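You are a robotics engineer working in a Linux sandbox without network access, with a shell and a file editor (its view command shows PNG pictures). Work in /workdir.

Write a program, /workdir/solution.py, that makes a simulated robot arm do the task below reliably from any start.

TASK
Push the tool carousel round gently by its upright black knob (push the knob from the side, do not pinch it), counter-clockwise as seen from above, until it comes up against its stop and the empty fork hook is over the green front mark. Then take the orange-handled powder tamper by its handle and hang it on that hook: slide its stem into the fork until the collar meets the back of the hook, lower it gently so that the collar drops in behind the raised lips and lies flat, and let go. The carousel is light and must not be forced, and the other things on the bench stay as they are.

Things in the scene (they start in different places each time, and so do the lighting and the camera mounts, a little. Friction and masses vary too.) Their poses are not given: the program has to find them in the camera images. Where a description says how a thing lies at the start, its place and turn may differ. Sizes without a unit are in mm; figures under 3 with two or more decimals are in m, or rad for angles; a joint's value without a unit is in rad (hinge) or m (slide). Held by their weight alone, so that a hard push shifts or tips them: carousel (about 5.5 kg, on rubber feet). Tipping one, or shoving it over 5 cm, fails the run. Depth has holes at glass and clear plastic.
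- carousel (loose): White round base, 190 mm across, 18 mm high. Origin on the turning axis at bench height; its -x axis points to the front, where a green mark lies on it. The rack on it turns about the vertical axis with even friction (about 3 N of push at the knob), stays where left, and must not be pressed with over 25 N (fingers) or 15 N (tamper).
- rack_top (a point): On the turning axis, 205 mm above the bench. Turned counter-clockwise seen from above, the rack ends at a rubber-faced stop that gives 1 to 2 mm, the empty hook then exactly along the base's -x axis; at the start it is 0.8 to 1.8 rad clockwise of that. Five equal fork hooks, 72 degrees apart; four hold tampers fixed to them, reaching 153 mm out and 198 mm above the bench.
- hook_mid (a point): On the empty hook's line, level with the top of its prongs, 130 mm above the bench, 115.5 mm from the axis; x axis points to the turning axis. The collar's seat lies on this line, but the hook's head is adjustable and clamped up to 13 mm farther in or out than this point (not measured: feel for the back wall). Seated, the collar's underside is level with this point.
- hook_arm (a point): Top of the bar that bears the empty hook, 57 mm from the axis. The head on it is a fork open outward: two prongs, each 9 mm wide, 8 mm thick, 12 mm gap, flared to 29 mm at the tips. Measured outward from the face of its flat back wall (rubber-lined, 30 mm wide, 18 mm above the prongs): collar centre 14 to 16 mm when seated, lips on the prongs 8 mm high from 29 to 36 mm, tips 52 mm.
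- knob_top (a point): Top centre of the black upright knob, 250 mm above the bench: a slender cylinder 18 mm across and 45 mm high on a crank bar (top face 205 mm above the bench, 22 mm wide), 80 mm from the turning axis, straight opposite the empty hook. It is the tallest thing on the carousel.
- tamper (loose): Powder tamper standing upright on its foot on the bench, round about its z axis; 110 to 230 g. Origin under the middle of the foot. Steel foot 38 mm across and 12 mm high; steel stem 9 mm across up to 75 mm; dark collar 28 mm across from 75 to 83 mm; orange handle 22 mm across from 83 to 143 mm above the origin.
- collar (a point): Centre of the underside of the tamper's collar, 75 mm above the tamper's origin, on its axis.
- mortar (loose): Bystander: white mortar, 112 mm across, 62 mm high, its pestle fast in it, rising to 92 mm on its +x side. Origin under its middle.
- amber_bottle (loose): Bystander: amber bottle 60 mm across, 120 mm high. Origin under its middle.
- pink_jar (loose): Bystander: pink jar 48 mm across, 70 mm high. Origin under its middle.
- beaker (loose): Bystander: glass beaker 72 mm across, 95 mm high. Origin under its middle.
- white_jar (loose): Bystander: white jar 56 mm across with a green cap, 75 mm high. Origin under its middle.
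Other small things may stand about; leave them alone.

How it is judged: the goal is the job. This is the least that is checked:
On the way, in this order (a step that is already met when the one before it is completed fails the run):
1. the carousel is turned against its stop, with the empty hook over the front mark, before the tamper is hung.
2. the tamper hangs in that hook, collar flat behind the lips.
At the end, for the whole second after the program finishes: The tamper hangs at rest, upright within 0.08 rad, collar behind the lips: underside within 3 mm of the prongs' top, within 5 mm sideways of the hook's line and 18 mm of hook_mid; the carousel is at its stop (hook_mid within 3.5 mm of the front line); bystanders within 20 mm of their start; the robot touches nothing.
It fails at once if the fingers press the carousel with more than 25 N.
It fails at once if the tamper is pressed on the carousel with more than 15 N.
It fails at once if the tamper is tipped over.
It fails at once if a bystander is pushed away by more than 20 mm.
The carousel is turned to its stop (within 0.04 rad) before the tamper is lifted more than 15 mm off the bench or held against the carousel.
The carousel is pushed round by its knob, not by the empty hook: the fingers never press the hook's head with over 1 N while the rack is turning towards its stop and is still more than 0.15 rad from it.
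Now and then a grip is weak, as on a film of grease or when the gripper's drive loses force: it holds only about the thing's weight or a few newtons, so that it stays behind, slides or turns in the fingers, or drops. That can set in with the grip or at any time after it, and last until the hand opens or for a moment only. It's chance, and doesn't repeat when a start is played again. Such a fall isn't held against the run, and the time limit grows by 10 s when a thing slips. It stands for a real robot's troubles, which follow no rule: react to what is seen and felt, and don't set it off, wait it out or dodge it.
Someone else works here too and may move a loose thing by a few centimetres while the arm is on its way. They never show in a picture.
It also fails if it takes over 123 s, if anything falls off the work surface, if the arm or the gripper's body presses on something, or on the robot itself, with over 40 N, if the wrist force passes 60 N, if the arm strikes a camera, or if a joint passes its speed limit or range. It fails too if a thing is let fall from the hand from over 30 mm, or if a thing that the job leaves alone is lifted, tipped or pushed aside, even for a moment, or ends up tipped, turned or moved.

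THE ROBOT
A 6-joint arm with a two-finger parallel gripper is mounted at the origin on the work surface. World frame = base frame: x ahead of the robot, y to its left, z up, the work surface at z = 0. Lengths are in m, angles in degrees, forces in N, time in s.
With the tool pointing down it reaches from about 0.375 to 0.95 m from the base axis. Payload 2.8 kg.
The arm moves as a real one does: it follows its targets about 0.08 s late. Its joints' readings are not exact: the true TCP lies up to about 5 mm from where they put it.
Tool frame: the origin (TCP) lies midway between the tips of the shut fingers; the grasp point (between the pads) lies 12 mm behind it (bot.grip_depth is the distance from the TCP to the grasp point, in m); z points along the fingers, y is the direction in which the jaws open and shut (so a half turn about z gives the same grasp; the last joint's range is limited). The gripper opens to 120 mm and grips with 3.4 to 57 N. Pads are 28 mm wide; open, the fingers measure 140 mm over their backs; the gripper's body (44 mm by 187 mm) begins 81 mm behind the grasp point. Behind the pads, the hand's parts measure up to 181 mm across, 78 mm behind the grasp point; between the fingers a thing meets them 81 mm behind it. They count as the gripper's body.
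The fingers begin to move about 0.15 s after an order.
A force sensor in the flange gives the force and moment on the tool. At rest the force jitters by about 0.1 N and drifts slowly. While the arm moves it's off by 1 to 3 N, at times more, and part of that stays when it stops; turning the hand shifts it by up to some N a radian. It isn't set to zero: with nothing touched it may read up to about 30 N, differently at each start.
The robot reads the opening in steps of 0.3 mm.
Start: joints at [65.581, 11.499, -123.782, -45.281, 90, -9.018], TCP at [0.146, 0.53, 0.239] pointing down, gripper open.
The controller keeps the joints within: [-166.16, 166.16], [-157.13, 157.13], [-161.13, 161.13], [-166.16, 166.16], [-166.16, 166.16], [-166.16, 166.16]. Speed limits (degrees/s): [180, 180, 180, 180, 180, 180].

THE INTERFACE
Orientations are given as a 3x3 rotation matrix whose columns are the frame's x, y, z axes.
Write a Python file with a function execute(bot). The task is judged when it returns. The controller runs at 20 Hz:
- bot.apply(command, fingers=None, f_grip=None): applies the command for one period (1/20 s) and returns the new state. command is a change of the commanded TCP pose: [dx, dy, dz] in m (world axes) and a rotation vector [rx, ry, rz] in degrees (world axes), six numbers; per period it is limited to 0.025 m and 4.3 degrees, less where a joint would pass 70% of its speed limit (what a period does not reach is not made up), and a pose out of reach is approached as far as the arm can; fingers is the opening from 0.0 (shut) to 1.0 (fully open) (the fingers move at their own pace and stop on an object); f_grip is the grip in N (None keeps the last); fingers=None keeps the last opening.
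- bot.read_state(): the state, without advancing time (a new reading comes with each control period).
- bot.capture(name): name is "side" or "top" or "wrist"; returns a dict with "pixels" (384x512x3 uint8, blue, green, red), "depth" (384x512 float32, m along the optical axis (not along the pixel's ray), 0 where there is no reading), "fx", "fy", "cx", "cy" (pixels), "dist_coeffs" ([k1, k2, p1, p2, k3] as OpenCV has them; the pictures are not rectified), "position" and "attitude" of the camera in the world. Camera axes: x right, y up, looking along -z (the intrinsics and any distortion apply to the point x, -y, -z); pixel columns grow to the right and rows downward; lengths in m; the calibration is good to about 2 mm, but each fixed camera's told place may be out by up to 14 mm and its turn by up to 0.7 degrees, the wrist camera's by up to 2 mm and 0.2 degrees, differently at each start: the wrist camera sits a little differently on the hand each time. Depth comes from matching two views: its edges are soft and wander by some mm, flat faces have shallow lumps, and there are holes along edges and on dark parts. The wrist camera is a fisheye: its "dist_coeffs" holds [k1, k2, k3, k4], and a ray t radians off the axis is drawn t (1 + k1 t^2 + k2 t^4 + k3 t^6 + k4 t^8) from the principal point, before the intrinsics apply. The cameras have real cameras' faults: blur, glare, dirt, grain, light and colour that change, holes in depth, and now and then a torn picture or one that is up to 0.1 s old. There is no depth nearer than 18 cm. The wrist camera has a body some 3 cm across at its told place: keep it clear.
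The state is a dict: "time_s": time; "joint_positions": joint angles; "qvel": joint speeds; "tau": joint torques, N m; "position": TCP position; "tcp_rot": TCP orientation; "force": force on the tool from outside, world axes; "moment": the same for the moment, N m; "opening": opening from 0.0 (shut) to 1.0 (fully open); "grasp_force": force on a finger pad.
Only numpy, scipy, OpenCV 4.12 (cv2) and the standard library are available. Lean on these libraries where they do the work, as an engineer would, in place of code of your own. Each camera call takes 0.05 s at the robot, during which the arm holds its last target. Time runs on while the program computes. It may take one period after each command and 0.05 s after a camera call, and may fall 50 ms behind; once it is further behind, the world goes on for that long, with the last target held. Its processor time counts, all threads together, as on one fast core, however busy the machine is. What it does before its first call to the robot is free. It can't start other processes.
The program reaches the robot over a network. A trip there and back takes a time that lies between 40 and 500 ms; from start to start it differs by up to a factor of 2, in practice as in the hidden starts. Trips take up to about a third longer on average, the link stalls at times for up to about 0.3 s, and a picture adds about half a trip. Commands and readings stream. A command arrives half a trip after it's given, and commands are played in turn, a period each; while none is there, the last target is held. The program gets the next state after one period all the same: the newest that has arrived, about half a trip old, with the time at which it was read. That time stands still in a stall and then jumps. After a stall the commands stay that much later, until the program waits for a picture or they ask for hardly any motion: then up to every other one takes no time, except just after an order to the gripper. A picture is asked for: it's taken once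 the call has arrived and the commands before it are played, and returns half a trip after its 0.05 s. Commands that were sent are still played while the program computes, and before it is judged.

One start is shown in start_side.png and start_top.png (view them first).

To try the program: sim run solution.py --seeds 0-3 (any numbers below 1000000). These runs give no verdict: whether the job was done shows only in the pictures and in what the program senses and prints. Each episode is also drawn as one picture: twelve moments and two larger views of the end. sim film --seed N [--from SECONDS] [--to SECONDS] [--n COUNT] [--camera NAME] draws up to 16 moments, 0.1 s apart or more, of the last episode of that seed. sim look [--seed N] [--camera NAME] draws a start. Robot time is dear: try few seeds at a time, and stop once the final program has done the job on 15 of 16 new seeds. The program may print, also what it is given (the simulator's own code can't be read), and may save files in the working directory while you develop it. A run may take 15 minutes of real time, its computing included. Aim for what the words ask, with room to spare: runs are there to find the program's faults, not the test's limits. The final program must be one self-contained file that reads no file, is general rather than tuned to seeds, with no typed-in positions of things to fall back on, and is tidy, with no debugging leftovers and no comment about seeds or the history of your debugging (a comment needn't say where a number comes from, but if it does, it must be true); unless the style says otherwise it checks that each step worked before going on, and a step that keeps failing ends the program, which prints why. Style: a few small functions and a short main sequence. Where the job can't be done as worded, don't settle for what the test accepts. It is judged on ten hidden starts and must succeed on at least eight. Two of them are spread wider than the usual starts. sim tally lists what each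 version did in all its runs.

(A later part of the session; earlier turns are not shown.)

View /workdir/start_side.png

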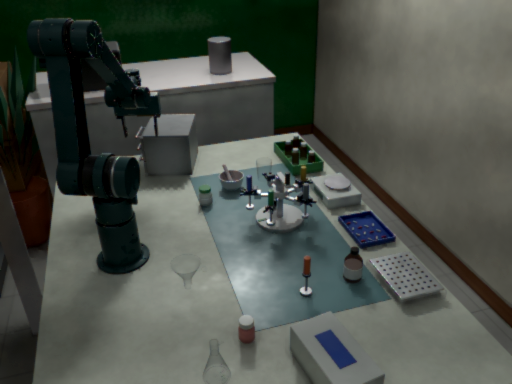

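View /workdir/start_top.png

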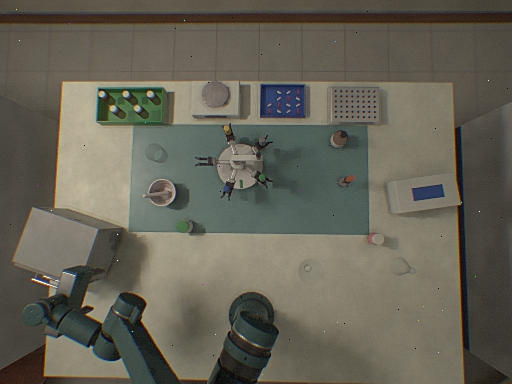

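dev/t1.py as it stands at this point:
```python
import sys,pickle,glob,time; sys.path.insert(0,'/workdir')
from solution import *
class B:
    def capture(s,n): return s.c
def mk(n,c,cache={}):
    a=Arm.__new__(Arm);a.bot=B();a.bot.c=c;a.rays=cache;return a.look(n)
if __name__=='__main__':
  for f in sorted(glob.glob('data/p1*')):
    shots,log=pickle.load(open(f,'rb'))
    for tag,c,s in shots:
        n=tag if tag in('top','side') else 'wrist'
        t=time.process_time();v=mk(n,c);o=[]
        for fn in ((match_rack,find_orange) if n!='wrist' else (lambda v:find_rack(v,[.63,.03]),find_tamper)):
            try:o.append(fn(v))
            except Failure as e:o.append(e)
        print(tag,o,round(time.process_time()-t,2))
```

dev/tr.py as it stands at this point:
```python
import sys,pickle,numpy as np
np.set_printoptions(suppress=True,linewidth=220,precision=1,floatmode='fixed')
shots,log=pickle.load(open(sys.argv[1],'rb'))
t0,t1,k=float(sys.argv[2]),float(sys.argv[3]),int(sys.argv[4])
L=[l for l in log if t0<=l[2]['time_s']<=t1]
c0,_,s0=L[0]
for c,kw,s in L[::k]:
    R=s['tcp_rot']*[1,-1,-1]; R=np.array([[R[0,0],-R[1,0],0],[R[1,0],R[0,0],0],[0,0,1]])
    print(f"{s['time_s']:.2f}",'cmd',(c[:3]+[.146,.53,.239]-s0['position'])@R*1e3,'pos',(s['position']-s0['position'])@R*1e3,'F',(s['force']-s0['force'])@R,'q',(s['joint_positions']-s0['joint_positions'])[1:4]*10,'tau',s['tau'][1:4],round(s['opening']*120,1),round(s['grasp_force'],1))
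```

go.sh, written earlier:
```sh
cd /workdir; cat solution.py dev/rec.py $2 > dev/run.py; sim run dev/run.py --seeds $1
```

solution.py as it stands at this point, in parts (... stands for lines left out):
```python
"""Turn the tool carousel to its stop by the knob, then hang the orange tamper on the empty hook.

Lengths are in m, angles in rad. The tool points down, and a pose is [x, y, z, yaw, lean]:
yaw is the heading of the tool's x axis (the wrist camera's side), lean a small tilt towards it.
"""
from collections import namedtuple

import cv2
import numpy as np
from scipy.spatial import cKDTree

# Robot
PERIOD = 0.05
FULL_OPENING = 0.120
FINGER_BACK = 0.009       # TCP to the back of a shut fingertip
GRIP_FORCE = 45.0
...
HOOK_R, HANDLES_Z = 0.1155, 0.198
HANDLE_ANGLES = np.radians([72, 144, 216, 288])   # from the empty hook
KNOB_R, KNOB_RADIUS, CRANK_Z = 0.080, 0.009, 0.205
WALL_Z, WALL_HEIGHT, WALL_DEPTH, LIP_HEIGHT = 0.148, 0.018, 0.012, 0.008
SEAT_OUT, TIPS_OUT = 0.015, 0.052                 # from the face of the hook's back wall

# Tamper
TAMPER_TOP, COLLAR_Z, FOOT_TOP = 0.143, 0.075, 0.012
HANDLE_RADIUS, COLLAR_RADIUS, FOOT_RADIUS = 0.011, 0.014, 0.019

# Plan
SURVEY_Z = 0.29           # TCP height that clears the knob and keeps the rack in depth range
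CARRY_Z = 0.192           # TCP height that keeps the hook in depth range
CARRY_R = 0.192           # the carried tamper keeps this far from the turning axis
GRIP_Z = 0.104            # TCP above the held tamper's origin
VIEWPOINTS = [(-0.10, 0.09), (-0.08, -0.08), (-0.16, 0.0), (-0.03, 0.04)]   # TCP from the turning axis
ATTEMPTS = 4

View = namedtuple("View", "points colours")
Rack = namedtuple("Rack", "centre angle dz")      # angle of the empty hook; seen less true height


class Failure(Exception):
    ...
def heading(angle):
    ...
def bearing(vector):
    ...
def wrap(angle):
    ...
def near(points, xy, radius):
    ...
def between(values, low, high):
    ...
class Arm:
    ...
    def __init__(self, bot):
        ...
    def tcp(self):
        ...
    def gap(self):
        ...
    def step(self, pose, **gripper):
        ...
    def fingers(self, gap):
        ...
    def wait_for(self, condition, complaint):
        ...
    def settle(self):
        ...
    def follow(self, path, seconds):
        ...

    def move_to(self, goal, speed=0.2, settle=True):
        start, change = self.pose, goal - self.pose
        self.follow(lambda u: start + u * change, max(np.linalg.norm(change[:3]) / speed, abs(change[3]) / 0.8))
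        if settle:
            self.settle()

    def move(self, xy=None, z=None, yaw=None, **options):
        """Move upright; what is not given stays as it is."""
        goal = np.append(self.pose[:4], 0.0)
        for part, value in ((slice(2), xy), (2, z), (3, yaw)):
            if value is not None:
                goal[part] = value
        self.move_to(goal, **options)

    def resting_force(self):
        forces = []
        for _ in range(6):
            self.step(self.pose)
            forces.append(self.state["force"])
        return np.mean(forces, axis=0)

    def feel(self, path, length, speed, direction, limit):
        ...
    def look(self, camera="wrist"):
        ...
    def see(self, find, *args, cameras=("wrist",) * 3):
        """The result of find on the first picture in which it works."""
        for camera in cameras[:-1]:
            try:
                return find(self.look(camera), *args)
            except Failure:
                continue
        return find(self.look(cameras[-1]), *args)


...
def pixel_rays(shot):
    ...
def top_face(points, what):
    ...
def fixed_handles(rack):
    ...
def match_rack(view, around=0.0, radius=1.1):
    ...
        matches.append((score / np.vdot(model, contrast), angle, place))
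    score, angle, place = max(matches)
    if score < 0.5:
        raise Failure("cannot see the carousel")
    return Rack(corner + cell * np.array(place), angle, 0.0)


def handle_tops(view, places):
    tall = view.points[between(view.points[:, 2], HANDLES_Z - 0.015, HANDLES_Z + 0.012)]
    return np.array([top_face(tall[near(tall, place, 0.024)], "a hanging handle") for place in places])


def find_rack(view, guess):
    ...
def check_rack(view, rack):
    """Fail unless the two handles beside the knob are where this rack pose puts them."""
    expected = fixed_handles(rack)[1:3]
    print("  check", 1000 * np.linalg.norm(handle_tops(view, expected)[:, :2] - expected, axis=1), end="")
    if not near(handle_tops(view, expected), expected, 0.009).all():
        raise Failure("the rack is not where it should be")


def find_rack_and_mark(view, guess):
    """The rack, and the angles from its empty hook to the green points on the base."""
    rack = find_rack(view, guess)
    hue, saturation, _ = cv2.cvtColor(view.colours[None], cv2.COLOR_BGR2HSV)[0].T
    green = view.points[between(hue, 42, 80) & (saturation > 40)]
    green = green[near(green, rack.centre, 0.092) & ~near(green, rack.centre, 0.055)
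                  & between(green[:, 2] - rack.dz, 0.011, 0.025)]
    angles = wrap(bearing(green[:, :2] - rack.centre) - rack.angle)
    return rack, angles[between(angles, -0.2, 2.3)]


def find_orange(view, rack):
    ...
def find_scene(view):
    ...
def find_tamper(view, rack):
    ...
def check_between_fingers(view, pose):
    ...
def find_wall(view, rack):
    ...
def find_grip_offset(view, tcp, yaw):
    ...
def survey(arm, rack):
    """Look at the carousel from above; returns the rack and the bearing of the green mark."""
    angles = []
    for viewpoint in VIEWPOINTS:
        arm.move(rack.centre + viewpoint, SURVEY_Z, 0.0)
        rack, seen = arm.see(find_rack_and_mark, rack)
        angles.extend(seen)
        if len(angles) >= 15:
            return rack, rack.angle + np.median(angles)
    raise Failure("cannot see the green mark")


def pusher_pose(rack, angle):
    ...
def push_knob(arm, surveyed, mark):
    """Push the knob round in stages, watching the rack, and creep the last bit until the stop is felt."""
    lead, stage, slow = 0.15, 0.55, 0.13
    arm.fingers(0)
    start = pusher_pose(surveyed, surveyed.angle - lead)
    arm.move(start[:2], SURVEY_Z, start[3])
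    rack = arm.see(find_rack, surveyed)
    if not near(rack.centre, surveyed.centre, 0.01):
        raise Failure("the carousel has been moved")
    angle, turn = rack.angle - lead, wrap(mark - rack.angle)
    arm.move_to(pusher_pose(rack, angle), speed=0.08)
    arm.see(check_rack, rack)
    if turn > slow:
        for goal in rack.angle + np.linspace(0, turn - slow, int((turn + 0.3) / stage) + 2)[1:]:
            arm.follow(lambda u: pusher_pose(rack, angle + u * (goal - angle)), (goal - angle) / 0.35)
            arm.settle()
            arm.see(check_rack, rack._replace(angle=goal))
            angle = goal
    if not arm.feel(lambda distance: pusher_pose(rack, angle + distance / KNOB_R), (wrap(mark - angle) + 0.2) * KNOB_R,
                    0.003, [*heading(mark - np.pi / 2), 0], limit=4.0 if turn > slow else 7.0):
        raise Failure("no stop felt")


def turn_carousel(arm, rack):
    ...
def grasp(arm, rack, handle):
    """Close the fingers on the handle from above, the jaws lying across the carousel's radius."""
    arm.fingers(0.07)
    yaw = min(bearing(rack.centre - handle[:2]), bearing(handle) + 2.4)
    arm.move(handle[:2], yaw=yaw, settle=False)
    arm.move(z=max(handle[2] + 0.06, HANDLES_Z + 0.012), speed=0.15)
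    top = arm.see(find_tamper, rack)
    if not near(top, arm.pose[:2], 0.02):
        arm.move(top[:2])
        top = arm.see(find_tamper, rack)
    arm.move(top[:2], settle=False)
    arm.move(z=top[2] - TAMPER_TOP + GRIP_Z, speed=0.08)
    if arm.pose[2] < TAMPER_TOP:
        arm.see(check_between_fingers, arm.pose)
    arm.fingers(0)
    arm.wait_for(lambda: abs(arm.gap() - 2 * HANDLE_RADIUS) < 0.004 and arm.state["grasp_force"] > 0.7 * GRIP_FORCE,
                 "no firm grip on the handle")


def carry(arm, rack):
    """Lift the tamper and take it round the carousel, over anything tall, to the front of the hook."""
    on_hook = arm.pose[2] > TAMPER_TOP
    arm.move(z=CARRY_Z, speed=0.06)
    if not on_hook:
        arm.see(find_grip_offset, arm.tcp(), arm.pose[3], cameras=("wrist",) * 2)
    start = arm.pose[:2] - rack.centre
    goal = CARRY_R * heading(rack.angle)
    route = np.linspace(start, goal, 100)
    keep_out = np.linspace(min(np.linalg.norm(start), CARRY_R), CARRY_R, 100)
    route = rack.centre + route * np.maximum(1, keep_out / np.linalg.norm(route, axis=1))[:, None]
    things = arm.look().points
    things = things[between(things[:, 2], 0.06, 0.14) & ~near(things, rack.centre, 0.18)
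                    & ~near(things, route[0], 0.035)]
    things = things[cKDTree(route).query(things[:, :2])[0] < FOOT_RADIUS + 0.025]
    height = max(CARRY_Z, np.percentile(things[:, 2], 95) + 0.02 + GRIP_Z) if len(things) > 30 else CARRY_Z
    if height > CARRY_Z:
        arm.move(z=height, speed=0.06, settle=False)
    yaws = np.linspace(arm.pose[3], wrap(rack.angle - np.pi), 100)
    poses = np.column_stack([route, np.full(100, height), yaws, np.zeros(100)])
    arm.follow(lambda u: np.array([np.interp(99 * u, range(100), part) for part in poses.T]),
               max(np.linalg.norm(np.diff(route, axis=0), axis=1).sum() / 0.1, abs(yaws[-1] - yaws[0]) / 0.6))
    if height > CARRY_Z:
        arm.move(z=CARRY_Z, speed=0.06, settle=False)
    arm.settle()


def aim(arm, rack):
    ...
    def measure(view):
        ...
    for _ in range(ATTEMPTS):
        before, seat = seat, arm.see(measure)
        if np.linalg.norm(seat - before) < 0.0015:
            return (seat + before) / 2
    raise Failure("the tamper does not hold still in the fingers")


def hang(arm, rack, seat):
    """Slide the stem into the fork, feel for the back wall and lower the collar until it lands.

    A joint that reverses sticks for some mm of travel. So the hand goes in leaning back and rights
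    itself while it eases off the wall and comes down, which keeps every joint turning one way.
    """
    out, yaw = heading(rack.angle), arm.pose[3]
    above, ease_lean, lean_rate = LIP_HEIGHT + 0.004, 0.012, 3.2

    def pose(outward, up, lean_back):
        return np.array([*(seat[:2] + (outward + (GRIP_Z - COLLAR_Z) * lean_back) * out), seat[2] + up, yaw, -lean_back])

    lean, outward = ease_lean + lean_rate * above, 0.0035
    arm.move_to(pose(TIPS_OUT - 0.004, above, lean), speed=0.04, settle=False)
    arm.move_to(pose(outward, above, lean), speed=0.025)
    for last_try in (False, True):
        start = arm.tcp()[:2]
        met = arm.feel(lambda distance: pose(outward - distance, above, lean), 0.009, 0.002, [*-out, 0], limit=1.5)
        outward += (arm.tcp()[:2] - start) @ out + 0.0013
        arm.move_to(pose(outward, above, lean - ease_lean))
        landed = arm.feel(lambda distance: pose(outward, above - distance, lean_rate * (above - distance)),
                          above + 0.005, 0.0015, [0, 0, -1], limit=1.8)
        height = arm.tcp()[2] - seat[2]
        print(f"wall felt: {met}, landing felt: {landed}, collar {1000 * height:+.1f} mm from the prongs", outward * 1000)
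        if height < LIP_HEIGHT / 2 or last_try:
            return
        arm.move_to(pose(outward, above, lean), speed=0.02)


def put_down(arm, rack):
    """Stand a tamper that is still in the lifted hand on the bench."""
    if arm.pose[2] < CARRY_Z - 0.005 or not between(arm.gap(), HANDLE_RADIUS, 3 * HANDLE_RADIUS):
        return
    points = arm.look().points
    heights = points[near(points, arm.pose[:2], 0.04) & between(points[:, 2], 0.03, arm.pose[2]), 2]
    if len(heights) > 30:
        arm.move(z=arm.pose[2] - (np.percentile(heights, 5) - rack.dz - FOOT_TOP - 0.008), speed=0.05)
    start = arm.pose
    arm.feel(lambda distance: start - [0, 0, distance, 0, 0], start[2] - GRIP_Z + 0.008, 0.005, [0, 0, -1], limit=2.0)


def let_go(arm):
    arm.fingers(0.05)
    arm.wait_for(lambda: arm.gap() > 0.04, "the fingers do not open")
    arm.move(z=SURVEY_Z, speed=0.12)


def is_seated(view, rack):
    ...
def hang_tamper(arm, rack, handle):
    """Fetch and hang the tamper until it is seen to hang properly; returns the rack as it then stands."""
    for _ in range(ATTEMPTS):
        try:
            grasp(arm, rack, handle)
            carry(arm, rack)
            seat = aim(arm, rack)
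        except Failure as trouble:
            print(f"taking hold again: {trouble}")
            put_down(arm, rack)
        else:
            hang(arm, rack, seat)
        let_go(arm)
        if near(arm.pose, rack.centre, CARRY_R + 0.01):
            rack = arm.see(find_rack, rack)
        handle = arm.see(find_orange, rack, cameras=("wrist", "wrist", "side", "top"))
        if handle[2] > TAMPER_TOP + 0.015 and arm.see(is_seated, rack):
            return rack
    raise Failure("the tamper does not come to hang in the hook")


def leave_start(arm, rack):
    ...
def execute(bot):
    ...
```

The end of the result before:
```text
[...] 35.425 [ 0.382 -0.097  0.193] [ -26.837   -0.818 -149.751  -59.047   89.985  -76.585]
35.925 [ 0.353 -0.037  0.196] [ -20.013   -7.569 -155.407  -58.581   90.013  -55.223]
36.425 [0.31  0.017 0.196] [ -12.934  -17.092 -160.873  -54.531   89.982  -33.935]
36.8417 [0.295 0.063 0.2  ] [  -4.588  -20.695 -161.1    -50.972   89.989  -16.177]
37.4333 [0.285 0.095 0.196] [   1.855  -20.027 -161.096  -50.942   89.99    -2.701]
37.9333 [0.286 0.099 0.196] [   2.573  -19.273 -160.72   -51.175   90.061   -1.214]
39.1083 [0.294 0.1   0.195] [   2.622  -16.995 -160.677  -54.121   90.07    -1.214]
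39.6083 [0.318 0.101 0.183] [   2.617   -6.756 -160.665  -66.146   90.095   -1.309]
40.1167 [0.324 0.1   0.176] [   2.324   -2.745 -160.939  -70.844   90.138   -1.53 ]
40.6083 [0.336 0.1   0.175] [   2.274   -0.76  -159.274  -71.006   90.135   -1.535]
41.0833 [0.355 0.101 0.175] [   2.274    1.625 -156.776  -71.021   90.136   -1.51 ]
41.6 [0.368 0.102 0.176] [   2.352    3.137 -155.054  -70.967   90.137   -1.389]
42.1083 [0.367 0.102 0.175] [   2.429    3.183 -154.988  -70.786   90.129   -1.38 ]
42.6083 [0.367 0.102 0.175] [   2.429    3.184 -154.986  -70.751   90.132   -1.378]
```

```bash
cd /workdir; python3 - <<'E'
import pickle,glob,numpy as np
from scipy.optimize import least_squares,fsolve
np.set_printoptions(precision=3,suppress=True,linewidth=200)
Q=[];P=[]
for f in glob.glob('data/r_*'):
    for c,k,s in pickle.load(open(f,'rb'))[1][::7]: Q.append(np.radians(s['joint_positions']));P.append(s['position'])
Q=np.array(Q);P=np.array(P);ok=abs(Q[:,4]-np.pi/2)<.003;Q=Q[ok];P=P[ok]
w=(P[:,0]+1j*P[:,1])*np.exp(-1j*Q[:,0]);print('lateral',w.imag.mean(),w.imag.std())
Z=w.real+1j*P[:,2]
def A(q2,q3,q4): return np.stack([np.ones_like(q2)+0j,np.exp(-1j*q2),np.exp(-1j*(q2-q3)),np.exp(-1j*(q2-q3+q4))],-1)
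M=A(*Q[:,1:4].T);co=np.linalg.lstsq(M,Z,rcond=None)[0];print(co,abs(M@co-Z).max())
d=w.imag.mean()
def ik(r,z,lean):
    def f(q):
        e=A(q[0],q[1],np.pi/2+lean-q[0]+q[1])@co-(np.sqrt(r*r-d*d)+1j*z);return [e.real,e.imag]
    q=fsolve(f,[0,-2.5]);return np.degrees([*q,np.pi/2+lean-q[0]+q[1]])
for lean in (-.04,-.02,0,.05,.1,.15):
    print('lean',lean,[ (z,next((round(r,3) for r in np.arange(.42,.2,-.002) if ik(r,z,lean)[1]<-159.8),0)) for z in (.1,.159,.171,.18,.192,.2,.21,.22)])
for r in (.35,.42,.55,.62):
    b=ik(r,.165,0);print(r,b,'fwd',ik(r+.001,.165,0)-b,'down',ik(r,.164,0)-b,'lean/deg',ik(r,.165,np.radians(1))-b)
E
rm -f pics/look_*; for s in $(seq 100 147); do sim look --seed $s --camera top >/dev/null; done; python3 -c "
import cv2,numpy as np,glob
F=sorted(glob.glob('pics/look_*'),key=lambda f:int(f[10:-4]))
I=[cv2.imread(f)[100:310,120:400].copy() for f in F]
for k,i in enumerate(I): cv2.putText(i,str(100+k),(5,200),0,.6,(0,0,255),2)
cv2.imwrite('/tmp/m.png',np.vstack([np.hstack(I[i:i+6]) for i in range(0,48,6)]))"
```

View /tmp/m.png

```text
lateral 0.0862400511993795 0.00020700089010154183
[-0.  +0.33j  -0.  +0.419j  0.  +0.369j  0.24+0.2j  ] 9.978900887426273e-07
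lean -0.04 [(0.1, np.float64(0.366)), (0.159, np.float64(0.352)), (0.171, np.float64(0.346)), (0.18, np.float64(0.342)), (0.192, np.float64(0.332)), (0.2, np.float64(0.326)), (0.21, np.float64(0.316)), (0.22, np.float64(0.302))]
lean -0.02 [(0.1, np.float64(0.36)), (0.159, np.float64(0.346)), (0.171, np.float64(0.34)), (0.18, np.float64(0.334)), (0.192, np.float64(0.324)), (0.2, np.float64(0.318)), (0.21, np.float64(0.306)), (0.22, np.float64(0.292))]
lean 0 [(0.1, np.float64(0.356)), (0.159, np.float64(0.34)), (0.171, np.float64(0.332)), (0.18, np.float64(0.326)), (0.192, np.float64(0.316)), (0.2, np.float64(0.308)), (0.21, np.float64(0.296)), (0.22, np.float64(0.28))]
lean 0.05 [(0.1, np.float64(0.344)), (0.159, np.float64(0.322)), (0.171, np.float64(0.314)), (0.18, np.float64(0.306)), (0.192, np.float64(0.294)), (0.2, np.float64(0.284)), (0.21, np.float64(0.27)), (0.22, np.float64(0.246))]
lean 0.1 [(0.1, np.float64(0.33)), (0.159, np.float64(0.304)), (0.171, np.float64(0.294)), (0.18, np.float64(0.286)), (0.192, np.float64(0.272)), (0.2, np.float64(0.258)), (0.21, np.float64(0.238)), (0.22, 0)]
lean 0.15 [(0.1, np.float64(0.314)), (0.159, np.float64(0.284)), (0.171, np.float64(0.274)), (0.18, np.float64(0.264)), (0.192, np.float64(0.246)), (0.2, np.float64(0.23)), (0.21, 0), (0.22, 0)]
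0.35 [   0.812 -158.01   -68.822] fwd [0.136 0.142 0.007] down [ 0.341 -0.074 -0.415] lean/deg [-0.585  0.837  2.422]
0.42 [   8.965 -147.771  -66.736] fwd [0.103 0.15  0.047] down [ 0.236 -0.052 -0.288] lean/deg [-0.368  0.8    2.168]
0.55 [  21.256 -127.533  -58.79 ] fwd [0.09  0.162 0.072] down [ 0.148 -0.035 -0.182] lean/deg [-0.124  0.8    1.924]
0.62 [  27.595 -115.852  -53.447] fwd [0.091 0.172 0.081] down [ 0.122 -0.031 -0.153] lean/deg [-0.033  0.829  1.862]
```

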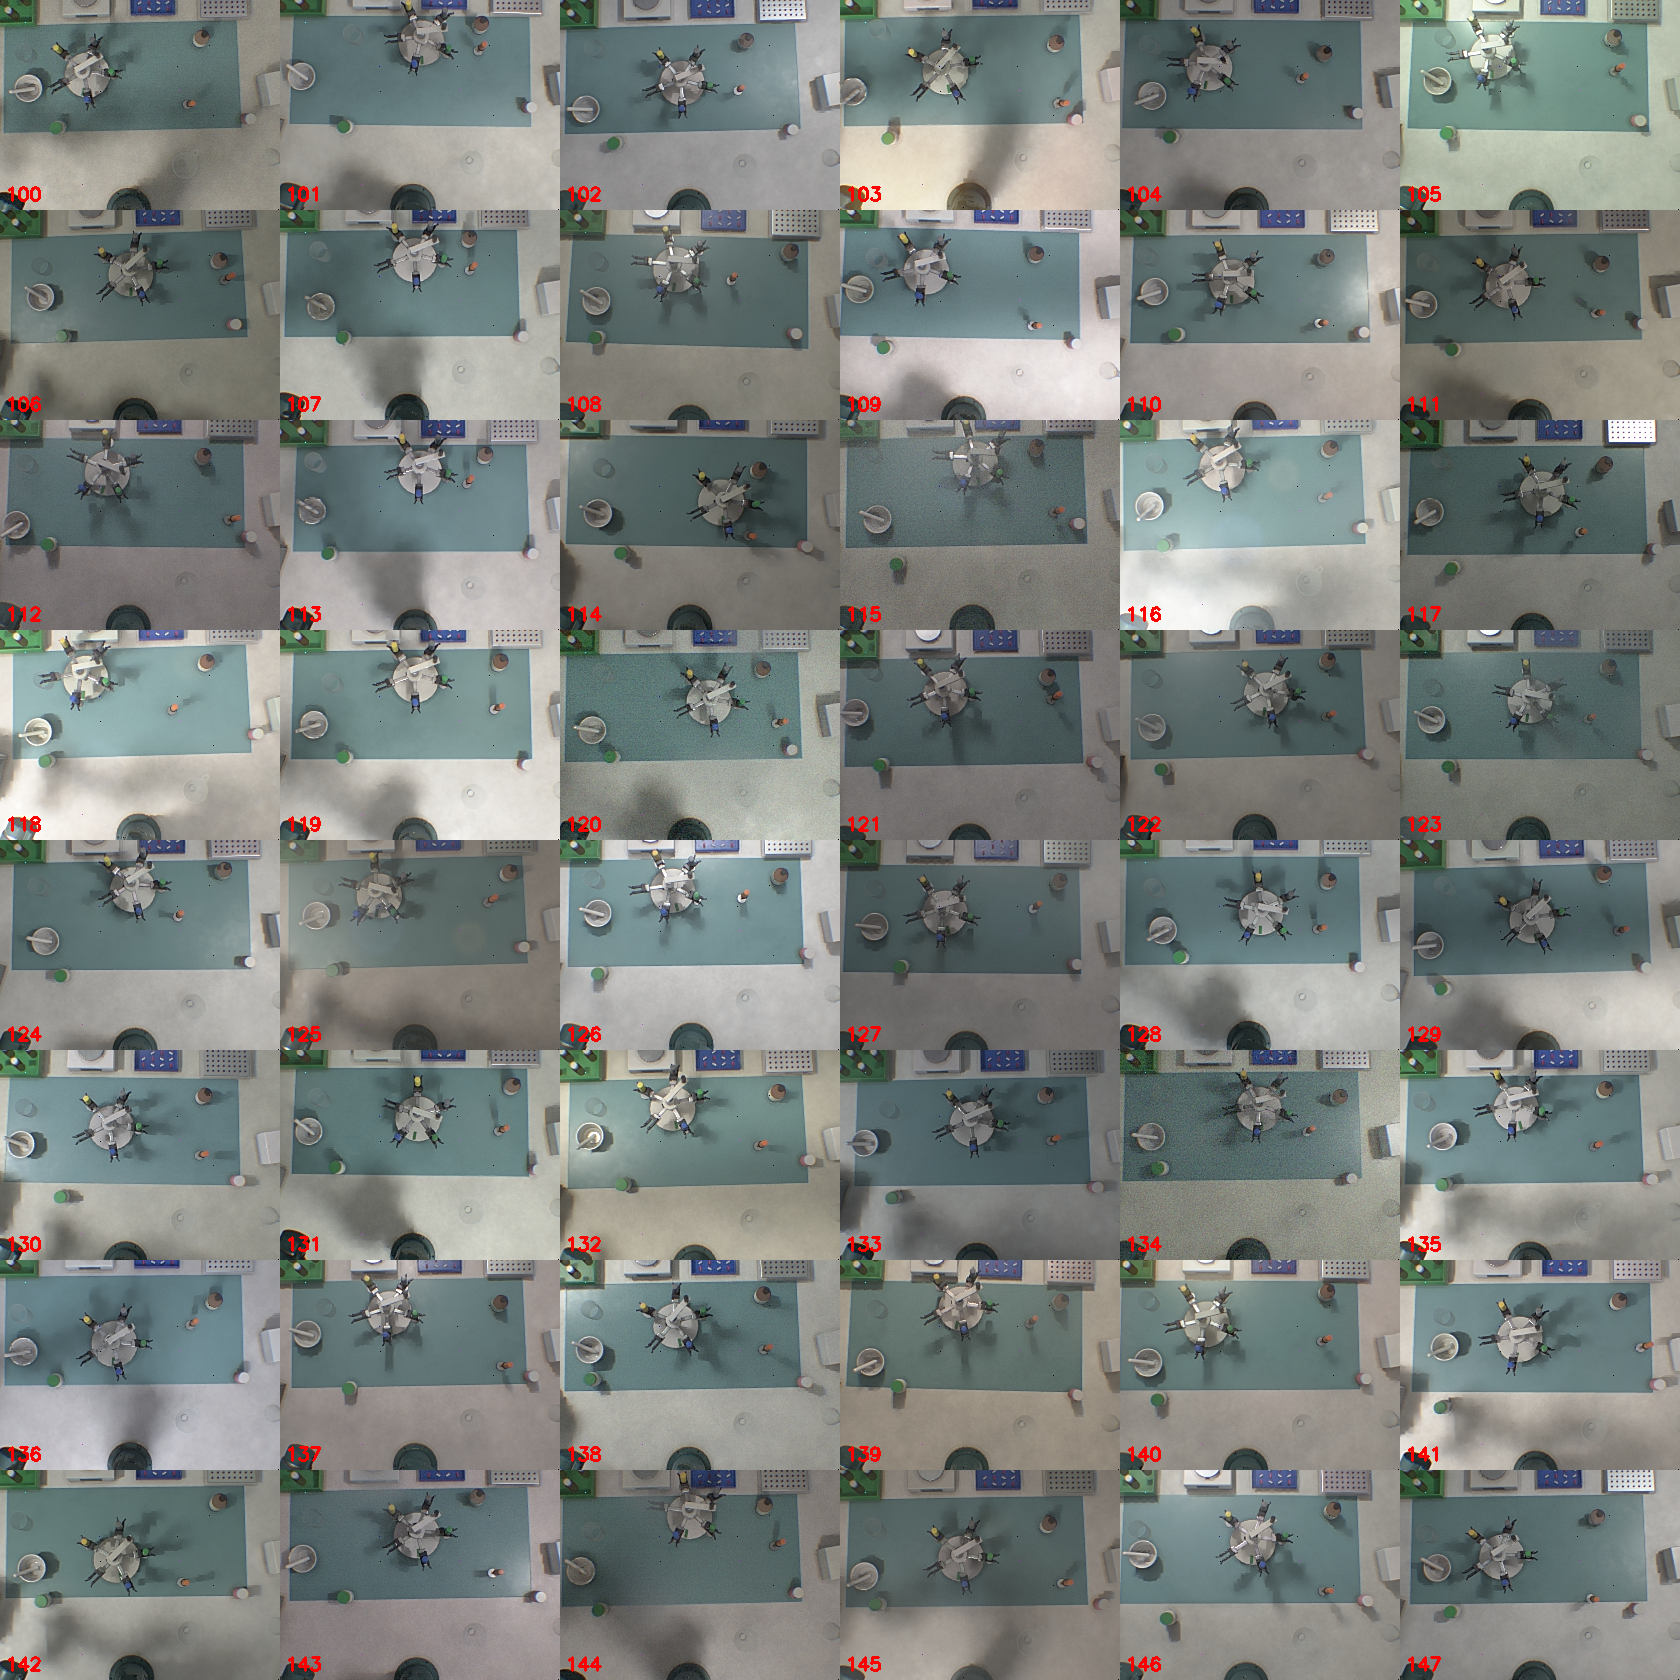

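```bash
cd /workdir; python3 - <<'E'
s=open('solution.py').read()
def sub(a,b,new):
    global s
    i=s.index(a);j=s.index(b,i+1) if b else len(s)
    s=s[:i]+new+s[j:]
def rep(a,b):
    global s
    assert a in s,a
    s=s.replace(a,b)
rep("from collections import namedtuple\n","from collections import namedtuple\nfrom contextlib import suppress\nfrom itertools import combinations\n")
rep("CARRY_Z = 0.192 ","CARRY_Z = 0.20  ")
rep("VIEWPOINTS = [(-0.10, 0.09), (-0.08, -0.08), (-0.16, 0.0), (-0.03, 0.04)]","GRIP_LEAN = 0.07          # the hand's lean with the tamper upright; it lets the arm reach closer in\nVIEWPOINTS = [(-0.10, 0.10), (-0.09, -0.14), (-0.09, 0.17), (-0.14, 0.0)]")
sub("    def move(self","    def resting","""    def move(self, xy=None, z=None, yaw=None, lean=None, **options):
        \"\"\"Move in a straight line; what is not given stays as it is.\"\"\"
        goal = self.pose.copy()
        for part, value in ((slice(2), xy), (2, z), (3, yaw), (4, lean)):
            if value is not None:
                goal[part] = value
        self.move_to(goal, **options)

""")
rep("""            try:
                return find(self.look(camera), *args)
            except Failure:
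                continue
""","""            with suppress(Failure):
                return find(self.look(camera), *args)
""")
sub("def handle_tops","def find_rack_and_mark",'''def handle_top(view, place):
    level = view.points[between(view.points[:, 2], HANDLES_Z - 0.015, HANDLES_Z + 0.012)]
    return top_face(level[near(level, place, 0.024)], "a hanging handle")


def find_rack(view, guess):
    """Exact rack pose from a wrist view: the best fit to the tops of three fixed handles (one may be hidden)."""
    tops, fits = [], []
    for angle, place in zip(HANDLE_ANGLES, fixed_handles(match_rack(view, guess.centre, 0.25))):
        with suppress(Failure):
            tops.append([angle, *handle_top(view, place)])
    for three in combinations(tops, 3):
        angles, x, y, z = np.transpose(three)
        model = np.column_stack([np.ones(3), HOOK_R * np.exp(1j * angles)])
        (centre, turn), squares = np.linalg.lstsq(model, x + 1j * y, rcond=None)[:2]
        misfit = np.sqrt(squares[0]) + 0.3 * HOOK_R * abs(abs(turn) - 1)
        fits.append((misfit, Rack(np.array([centre.real, centre.imag]), np.angle(turn), z.mean() - HANDLES_Z)))
    misfit, rack = min(fits, key=lambda fit: fit[0], default=(np.inf, None))
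    if misfit > 0.004:
        raise Failure("the picture does not fit the rack")
    return rack


def check_rack(view, rack):
    """Fail unless the two handles beside the knob are where this rack pose puts them."""
    if not all(near(handle_top(view, place), place, 0.009) for place in fixed_handles(rack)[1:3]):
        raise Failure("the rack is not where it should be")


''')
rep("""        rack, seen = arm.see(find_rack_and_mark, rack)
        angles.extend(seen)
        if len(angles) >= 15:""","""        with suppress(Failure):
            rack, seen = arm.see(find_rack_and_mark, rack, cameras=("wrist",) * 2)
            angles.extend(seen)
        if len(angles) >= 12:""")
rep('''    angles = []
    for viewpoint''','''    angles = []
    arm.fingers(0)
    for viewpoint''')
rep('''0.55, 0.13
    arm.fingers(0)
''','''0.55, 0.13
''')
rep("arm.move(handle[:2], yaw=yaw, settle=False)","arm.move(handle[:2], yaw=yaw, lean=GRIP_LEAN, settle=False)")
rep("yaws, np.zeros(100)])","yaws, np.full(100, GRIP_LEAN)])")
sub("def hang(","def put_down",'''def hang(arm, rack, seat):
    """Slide the stem into the fork, feel for the back wall and lower the collar until it lands.

    A joint that reverses sticks for some mm of travel. So the hand goes in tilted back and rights
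    itself as it comes down, which keeps the joints turning one way while the collar eases off the wall.
    """
    out, yaw = heading(rack.angle), arm.pose[3]
    above, clearance = LIP_HEIGHT + 0.004, 0.0012

    def pose(outward, up):
        tilt = 3.2 * min(up, above)
        return np.array([*(seat[:2] + (outward + (GRIP_Z - COLLAR_Z) * tilt) * out), seat[2] + up, yaw, GRIP_LEAN - tilt])

    outward = 0.0035
    arm.move_to(pose(TIPS_OUT - 0.004, 0.04), speed=0.04, settle=False)
    arm.move_to(pose(0.018, above), speed=0.035, settle=False)
    for _ in range(2):
        arm.move_to(pose(outward, above), speed=0.02)
        start = arm.tcp()[:2]
        met = arm.feel(lambda distance: pose(outward - distance, above), 0.009, 0.002, [*-out, 0], limit=1.8)
        pressed = outward + (arm.pose[:2] - pose(outward, above)[:2]) @ out
        outward += (arm.tcp()[:2] - start) @ out + clearance
        landed = arm.feel(lambda distance: pose(np.interp(distance, [0, 0.0035], [pressed, outward]), above - distance),
                          above + 0.005, 0.0015, [0, 0, -1], limit=2.5)
        height = arm.tcp()[2] - seat[2]
        print(f"wall felt: {met}, landing felt: {landed}, collar {1000 * height:+.1f} mm from the prongs", outward * 1000)
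        if height < LIP_HEIGHT / 2:
            return


''')
rep("    arm.move(z=SURVEY_Z, speed=0.12)","    arm.move(z=SURVEY_Z, lean=0.0, speed=0.12)")
rep('''        if near(arm.pose, rack.centre, CARRY_R + 0.01):
            rack = arm.see(find_rack, rack)
''','')
rep('''        if handle[2] > TAMPER_TOP + 0.015 and arm.see(is_seated, rack):
            return rack
''','''        if handle[2] > TAMPER_TOP + 0.015:
            rack = arm.see(find_rack, rack)
            if arm.see(is_seated, rack):
                return rack
''')
open('solution.py','w').write(s)
E
python3 - <<'E'
import sys,pickle; sys.path.insert(0,'/workdir/dev')
from t1 import *
np.set_printoptions(precision=1,suppress=True,linewidth=200)
for f in sorted(glob.glob('data/r_*')):
    shots,log=pickle.load(open(f,'rb'))
    rack,h=find_scene(mk('top',shots[0][1]));o=[]
    for n,c,s in shots[1:]:
        if s['position'][2]<.27: continue
        try: r=find_rack(mk(n,c),rack);o.append(f"{r.centre*1e3}{r.angle:.3f}")
        except Failure: o.append('FAIL')
    print(f,*o)
E
bash dev/go.sh 30,31,33,34,37 2>&1 | grep -v drawn | cut -c1-220
```

```text
data/r_365666.pkl [471.  110.6]1.888 [474.3 110.4]1.892 [475.2 111.2]-3.068 [471.4 110.9]-3.072 [471.6 110.9]-3.074 [471.8 110.7]-3.072
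data/r_371886.pkl [641.4 -15.1]2.166 [646.  -15.2]2.154 [645.2 -14.5]-3.101 [642.8 -15.6]-3.109 [642.3 -15.6]-3.106 [642.8 -15.3]-3.107
data/r_376294.pkl [634.8 -54.2]1.754 [637.1 -55.5]1.751 [637.3 -55.7]1.751 [637.2 -55.7]1.753
data/r_377284.pkl [659.8 -75.2]1.999 [660.3 -76.5]1.990 [661.2 -59. ]1.994 [659.3 -57.1]2.000 [662.3 -59.2]1.996 [660.6 -58.9]1.995 [660.9 -57.2]1.995 [661.1 -57.5]1.995 [661.2 -57.4]1.996
data/r_387388.pkl [669.6 102.9]1.931 [672.5 100.8]1.932 [674.6 104.3]3.044 [670.9 102.3]3.040 [671. 102.]3.045 [670.9 102.3]3.045
data/r_388693.pkl [688.2 -35.7]1.655 [689.6 -37.9]1.657 [690.9 -36.9]1.658 [694.3 -59.3]1.658 [692.5 -57.6]1.651 [693.8 -59.9]1.657 [694.7 -58.6]1.660 [695.1 -58.7]-2.916 [692.9 -59.8]-2.921 [692.7 -59.8]-2.924 [692.6 -60. ]-2.917
data/r_390924.pkl [640.6 125.1]1.970 [642.5 123.4]1.974 [644.7 125.8]3.082 [641.  123.9]3.088 [640.8 123.9]3.085 [641.1 124.4]3.085
data/r_392219.pkl [675.9  53.5]1.790 [676.7  49.6]1.797 [679.7  54.7]3.002 [679.4  54.8]3.000 [679.6  54.8]3.001
seed 30: ran (61.08 s, 0.17 s of it while the program computed)
  peaks (forces smoothed over 0.04 s; joint_speed as a share of its limit): {'wrist_N': 11.12, 'joint_speed': 0.3}
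  printed:
       [survey 4.4-5.6 dF 1.2 pad 0.0 at [0.534 0.078 0.29  0.    0.   ]]
       [push_knob 5.6-22.2 dF 10.1 pad 4.0 at [ 0.727 -0.026  0.219  0.084  0.   ]]
      short 0.016270946821538956
       [grasp 24.2-32.5 dF 3.7 pad 44.9 at [ 0.396 -0.221  0.101  0.687  0.07 ]]
       [carry 32.5-38.4 dF 2.7 pad 44.9 at [ 0.453 -0.02   0.2    0.033  0.07 ]]
      offset [0.645 0.804 0.468]
      offset [-0.129  1.415  0.279]
       [aim 38.4-38.4 dF 0.0 pad 0.0 at [ 0.453 -0.02   0.2    0.033  0.07 ]]
    wall felt: True, landing felt: True, collar -0.3 mm from the prongs 0.4123397668060378
       [hang 38.4-55.8 dF 6.2 pad 44.9 at [ 0.538 -0.021  0.154  0.033  0.075]]
       [let_go 55.8-58.3 dF 5.5 pad 44.9 at [ 0.538 -0.021  0.29   0.033  0.   ]]
    top off [ 0.807 -2.582 -0.283]
    knocked -0.0008768581599336578
    done: the tamper hangs in the hook and the carousel is at its stop
    data/r_371886.pkl shots 17 first 0.275
seed 31: ran (69.59 s, 0.13 s of it while the program computed)
  peaks (forces smoothed over 0.04 s; joint_speed as a share of its limit): {'wrist_N': 10.08, 'joint_speed': 0.42}; upsets: ['carousel was moved 18 mm at 10.1 s']
  printed:
       [survey 4.7-5.8 dF 1.3 pad 0.0 at [0.577 0.03  0.29  0.    0.   ]]
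       [push_knob 5.8-10.4 dF 3.1 pad 0.0 at [ 0.665 -0.158  0.221 -1.3    0.   ]]
    push broken off: the rack is not where it should be
       [survey 13.7-16.3 dF 2.9 pad 0.0 at [0.561 0.041 0.29  0.    0.   ]]
      short 1.1148550099312384
       [push_knob 16.3-33.4 dF 8.9 pad 4.4 at [ 0.741 -0.073  0.221  0.052  0.   ]]
      short -0.005239239168782106
       [grasp 35.2-42.6 dF 3.1 pad 45.0 at [ 0.505 -0.288  0.101  0.998  0.07 ]]
       [carry 42.6-48.5 dF 4.0 pad 44.9 at [ 0.471 -0.052  0.2   -0.024  0.07 ]]
      offset [ 0.554 -0.622  1.453]
      offset [-0.201 -0.53   1.126]
       [aim 48.5-48.5 dF 0.0 pad 0.0 at [ 0.471 -0.052  0.2   -0.024  0.07 ]]
    wall felt: True, landing felt: True, collar -0.0 mm from the prongs -0.01896959730589851
       [hang 48.5-64.6 dF 6.8 pad 44.9 at [ 0.536 -0.056  0.155 -0.024  0.072]]
       [let_go 64.6-67.0 dF 4.2 pad 44.9 at [ 0.536 -0.056  0.29  -0.024  0.   ]]
    top off [ 0.698 -1.817  0.138]
    knocked -0.003549912759406748
    done: the tamper hangs in the hook and the carousel is at its stop
    data/r_377284.pkl shots 23 first 0.25
seed 33: ran (70.79 s, 0.11 s of it while the program computed)
  peaks (forces smoothed over 0.04 s; joint_speed as a share of its limit): {'wrist_N': 11.99, 'joint_speed': 0.52}; upsets: ['carousel was moved 18 mm at 45.9 s']
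  printed:
       [survey 4.5-5.8 dF 0.8 pad 0.0 at [0.572 0.152 0.29  0.    0.   ]]
       [push_knob 5.8-25.4 dF 10.8 pad 4.1 at [ 0.756  0.029  0.22  -0.039  0.   ]]
      short 0.010486882572362966
       [grasp 27.4-35.5 dF 3.0 pad 45.0 at [ 0.583 -0.241  0.101  1.235  0.07 ]]
       [carry 35.5-42.8 dF 4.2 pad 45.0 at [ 0.489  0.081  0.2   -0.137  0.07 ]]
      offset [ 0.431 -0.206  0.669]
      offset [ 0.807 -0.014  0.721]
       [aim 42.8-42.8 dF 0.0 pad 0.0 at [ 0.489  0.081  0.2   -0.137  0.07 ]]
    wall felt: False, landing felt: True, collar +8.5 mm from the prongs -5.160250207782019
    wall felt: True, landing felt: True, collar +8.6 mm from the prongs -4.64015198828146
       [hang 42.8-65.0 dF 9.6 pad 45.1 at [ 0.564  0.066  0.162 -0.137  0.052]]
       [let_go 65.0-67.7 dF 8.3 pad 45.1 at [ 0.564  0.066  0.29  -0.137  0.   ]]
    top off [ 0.166  0.475 -0.365]
    knocked 0.00030693998498598773
    done: the tamper hangs in the hook and the carousel is at its stop
    data/r_392219.pkl shots 17 first 0.325
seed 34: ran (59.24 s, 0.19 s of it while the program computed)
  peaks (forces smoothed over 0.04 s; joint_speed as a share of its limit): {'wrist_N': 10.09, 'joint_speed': 0.54}
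  printed:
       [survey 3.5-4.7 dF 1.0 pad 0.0 at [0.372 0.198 0.29  0.    0.   ]]
       [push_knob 4.7-20.6 dF 9.2 pad 3.8 at [0.556 0.1   0.222 0.092 0.   ]]
      short 0.008221436132787474
       [grasp 22.8-30.5 dF 2.7 pad 45.0 at [ 0.465 -0.26   0.102  1.544  0.07 ]]
       [carry 30.5-37.9 dF 3.1 pad 45.0 at [0.283 0.1   0.2   0.062 0.07 ]]
      offset [1.417 0.419 0.687]
      offset [1.875 0.356 0.796]
       [aim 37.9-37.9 dF 0.0 pad 0.0 at [0.283 0.1   0.2   0.062 0.07 ]]
    wall felt: True, landing felt: True, collar +1.0 mm from the prongs -0.8177641704389962
       [hang 37.9-54.2 dF 5.1 pad 45.0 at [0.366 0.103 0.158 0.062 0.07 ]]
       [let_go 54.2-56.6 dF 4.2 pad 45.0 at [0.366 0.103 0.29  0.062 0.   ]]
    top off [0.852 1.484 0.232]
    knocked -0.006805959159340347
    done: the tamper hangs in the hook and the carousel is at its stop
    data/r_365666.pkl shots 17 first 0.2083
seed 37: ran (67.98 s)
  peaks (forces smoothed over 0.04 s; joint_speed as a share of its limit): {'wrist_N': 10.55, 'joint_speed': 0.46}
  printed:
       [survey 4.7-6.0 dF 1.4 pad 0.0 at [0.545 0.044 0.29  0.    0.   ]]
       [push_knob 6.0-27.3 dF 8.5 pad 3.6 at [ 0.72  -0.062  0.218  0.132  0.   ]]
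      short -0.014686808596641399
       [grasp 29.4-37.6 dF 4.3 pad 46.6 at [ 0.519 -0.324  0.099  1.179  0.07 ]]
       [carry 37.6-44.6 dF 4.0 pad 44.9 at [ 0.446 -0.07   0.2    0.089  0.07 ]]
      offset [-0.007  1.157  0.109]
      offset [0.035 1.042 0.141]
       [aim 44.6-44.6 dF 0.0 pad 0.0 at [ 0.446 -0.07   0.2    0.089  0.07 ]]
    wall felt: True, landing felt: True, collar -0.6 mm from the prongs 0.26875196887486297
       [hang 44.6-62.1 dF 6.5 pad 44.9 at [ 0.522 -0.068  0.153  0.089  0.076]]
       [let_go 62.1-64.8 dF 6.6 pad 44.9 at [ 0.522 -0.068  0.29   0.089  0.   ]]
    top off [ 1.313 -2.44  -0.13 ]
    knocked -0.0037057880386139885
    done: the tamper hangs in the hook and the carousel is at its stop
    data/r_376294.pkl shots 18 first 0.3667
5 run
```

```bash
cd /workdir; python3 - <<'E'
import sys,pickle; sys.path.insert(0,'/workdir/dev')
from t1 import *
np.set_printoptions(precision=3,suppress=True,linewidth=200)
for f,t,c in (('data/r_377284.pkl',10.1,[.660,-.076]),('data/r_388693.pkl',12.0,[.690,-.037]),('data/r_392219.pkl',45.9,[.678,.054])):
    shots,log=pickle.load(open(f,'rb'))
    for dt in (-.5,0,.5):
        s=min(log,key=lambda l:abs(l[2]['time_s']-t-dt))[2];d=s['position']-[*c,0]
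        print(f,dt,s['position'],'r',np.linalg.norm(d[:2]).round(3),'dist',np.linalg.norm(d).round(3))
print(find_rack(mk(*shots[-1][:2]),Rack(np.array(c),0,0)),[round(s[2]['time_s'],1) for s in shots])
E
python3 dev/tr.py data/r_392219.pkl 44 56 5 | cut -c1-80; sim film --seed 33 --from 44.5 --to 48 --n 8 --camera wrist
```

```text
data/r_377284.pkl -0.5 [ 0.664 -0.157  0.271] r 0.081 dist 0.283
data/r_377284.pkl 0 [ 0.664 -0.158  0.22 ] r 0.082 dist 0.235
data/r_377284.pkl 0.5 [ 0.664 -0.159  0.22 ] r 0.083 dist 0.235
data/r_388693.pkl -0.5 [ 0.667 -0.116  0.29 ] r 0.082 dist 0.301
data/r_388693.pkl 0 [ 0.667 -0.116  0.288] r 0.082 dist 0.3
data/r_388693.pkl 0.5 [ 0.667 -0.116  0.235] r 0.082 dist 0.248
data/r_392219.pkl -0.5 [0.523 0.072 0.184] r 0.156 dist 0.241
data/r_392219.pkl 0 [0.54  0.07  0.169] r 0.139 dist 0.219
data/r_392219.pkl 0.5 [0.548 0.069 0.169] r 0.131 dist 0.214
Rack(centre=array([0.694, 0.055]), angle=np.float64(3.0107131492351216), dz=np.float64(-0.003267301673514439)) [0.3, 6.3, 9.4, 11.6, 14.6, 16.9, 19.1, 27.9, 31.5, 34.6, 38.3, 38.8, 43.4, 43.9, 68.2, 68.7, 69.3]
44.04 cmd [ 6.1 -1.3 -0.6] pos [0.0 0.0 0.0] F [0.0 0.0 0.0] q [0.0 0.0 0.0] tau
44.31 cmd [19.7 -3.6 -3.0] pos [ 0.4  0.0 -0.9] F [0.2 0.1 0.0] q [ 1.8  0.8 -0.
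44.49 cmd [24.0 -4.2 -4.2] pos [ 5.3  0.7 -2.0] F [-0.3 -0.5 -0.3] q [ 8.8  3.5 
44.77 cmd [30.0 -4.3 -9.8] pos [20.8 -2.2 -4.4] F [-0.7  0.4  0.7] q [ 27.7  11.
45.04 cmd [ 39.4  -4.2 -18.5] pos [25.1 -3.6 -5.6] F [-0.4  0.4  0.6] q [ 33.5  
45.28 cmd [ 48.3  -4.2 -26.9] pos [ 32.1  -3.9 -12.3] F [-0.3  0.2  0.4] q [ 50.
45.56 cmd [ 53.2  -4.2 -31.4] pos [ 42.6  -4.0 -22.2] F [-0.5  0.1 -0.0] q [ 74.
45.73 cmd [ 56.3  -4.2 -31.6] pos [ 48.6  -4.0 -27.8] F [-0.1  0.6  0.0] q [ 88.
46.02 cmd [ 63.7  -4.2 -31.6] pos [ 53.2  -4.0 -32.2] F [-0.4  0.5 -0.1] q [ 98.
46.28 cmd [ 67.9  -4.3 -31.6] pos [ 56.1  -3.7 -31.5] F [-0.9  0.7 -0.4] q [100.
46.53 cmd [ 67.9  -4.3 -31.6] pos [ 62.7  -2.4 -32.0] F [-3.6  3.6  0.4] q [107.
46.77 cmd [ 67.9  -4.3 -31.6] pos [ 66.9  -1.1 -32.6] F [-4.5  6.3  0.1] q [112.
47.07 cmd [ 67.9  -4.3 -31.6] pos [ 67.5  -1.0 -32.3] F [-3.4  6.6 -0.3] q [112.
47.29 cmd [ 67.9  -4.3 -31.6] pos [ 67.5  -1.0 -32.3] F [-3.3  6.7 -0.5] q [112.
47.57 cmd [ 68.2  -4.3 -31.6] pos [ 67.5  -1.0 -32.3] F [-3.5  6.6 -0.8] q [112.
47.77 cmd [ 68.7  -4.3 -31.6] pos [ 67.5  -1.0 -32.3] F [-3.8  6.6 -0.4] q [112.
48.06 cmd [ 69.2  -4.3 -31.6] pos [ 68.6  -0.8 -31.5] F [-2.2  7.1 -0.2] q [112.
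48.23 cmd [ 69.7  -4.3 -31.6] pos [ 69.4  -0.8 -31.3] F [-2.0  7.1  0.5] q [112.
48.54 cmd [ 70.2  -4.3 -31.6] pos [ 70.0  -0.7 -31.3] F [-2.1  7.2  0.4] q [113.
48.81 cmd [ 70.7  -4.3 -31.6] pos [ 70.4  -0.7 -31.4] F [-2.0  7.0  0.4] q [114.
49.06 cmd [ 71.2  -4.4 -31.6] pos [ 70.9  -0.7 -31.5] F [-2.1  7.1  0.4] q [114.
49.26 cmd [ 71.7  -4.4 -31.6] pos [ 71.3  -0.7 -31.5] F [-1.9  6.8  0.6] q [114.
49.53 cmd [ 72.2  -4.4 -31.6] pos [ 71.8  -0.7 -31.5] F [-2.4  6.5  0.2] q [115.
49.80 cmd [ 72.7  -4.4 -31.6] pos [ 72.3  -0.7 -31.5] F [-2.2  6.5  0.3] q [115.
50.05 cmd [ 73.2  -4.4 -31.6] pos [ 72.8  -0.7 -31.5] F [-2.1  6.4  0.2] q [116.
50.31 cmd [ 73.7  -4.3 -31.6] pos [ 73.4  -0.7 -31.5] F [-2.0  7.2  0.5] q [116.
50.56 cmd [ 74.2  -4.4 -31.6] pos [ 73.9  -0.7 -31.5] F [-2.1  7.1  0.4] q [117.
50.81 cmd [ 74.7  -4.4 -31.6] pos [ 74.4  -0.7 -31.5] F [-2.0  7.2  0.4] q [117.
51.07 cmd [ 75.2  -4.4 -31.6] pos [ 74.9  -0.7 -31.5] F [-2.1  7.1  0.1] q [118.
51.30 cmd [ 75.7  -4.3 -31.6] pos [ 75.5  -0.7 -31.5] F [-1.9  7.0  0.2] q [118.
51.53 cmd [ 76.2  -4.3 -31.6] pos [ 76.0  -0.8 -31.4] F [-1.8  6.6  0.1] q [119.
51.73 cmd [ 76.7  -4.3 -31.6] pos [ 76.4  -0.8 -31.4] F [-2.1  6.6  0.0] q [119.
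52.04 cmd [ 76.9  -4.4 -31.6] pos [ 76.9  -0.8 -31.5] F [-2.3  6.4  0.4] q [120.
52.32 cmd [ 76.9  -4.4 -31.6] pos [ 77.3  -0.8 -31.6] F [-2.8  6.9  0.3] q [120.
52.53 cmd [ 76.9  -4.4 -31.6] pos [ 77.3  -0.8 -31.6] F [-2.6  6.7  0.3] q [120.
52.70 cmd [ 76.9  -4.4 -31.6] pos [ 77.4  -0.8 -31.6] F [-2.5  6.9  0.4] q [120.
53.05 cmd [ 76.9  -4.4 -31.8] pos [ 77.3  -0.8 -31.6] F [-2.8  6.9  0.4] q [120.
53.29 cmd [ 76.9  -4.4 -32.1] pos [ 77.3  -0.8 -31.6] F [-2.5  7.0  0.0] q [120.
53.56 cmd [ 76.9  -4.4 -32.5] pos [ 77.4  -0.8 -31.6] F [-2.5  6.8  0.5] q [120.
53.82 cmd [ 76.9  -4.4 -32.9] pos [ 77.8  -0.8 -31.9] F [-2.4  6.9  0.7] q [121.
54.05 cmd [ 76.9  -4.4 -33.3] pos [ 77.9  -0.8 -32.0] F [-2.0  6.8  1.3] q [121.
54.32 cmd [ 76.9  -4.4 -33.6] pos [ 78.0  -0.8 -32.3] F [-1.8  6.8  1.6] q [122.
54.53 cmd [ 76.9  -4.4 -34.0] pos [ 78.1  -0.8 -32.6] F [-1.5  6.7  1.7] q [122.
54.82 cmd [ 76.9  -4.4 -34.4] pos [ 78.2  -0.8 -32.9] F [-1.2  7.0  1.6] q [122.
55.00 cmd [ 76.9  -4.4 -34.8] pos [ 78.3  -0.8 -33.1] F [-1.3  7.0  1.2] q [123.
55.29 cmd [ 76.8  -4.4 -35.1] pos [ 78.4  -0.7 -33.5] F [-1.2  6.7  1.6] q [123.
55.57 cmd [ 76.9  -4.4 -35.5] pos [ 78.4  -0.8 -33.9] F [-0.6  7.2  1.3] q [124.
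55.76 cmd [ 76.9  -4.4 -35.8] pos [ 78.5  -0.8 -34.1] F [-0.9  7.1  1.3] q [124.
picture: /workdir/pics/part_0_33.png
```

View /workdir/pics/part_0_33.png

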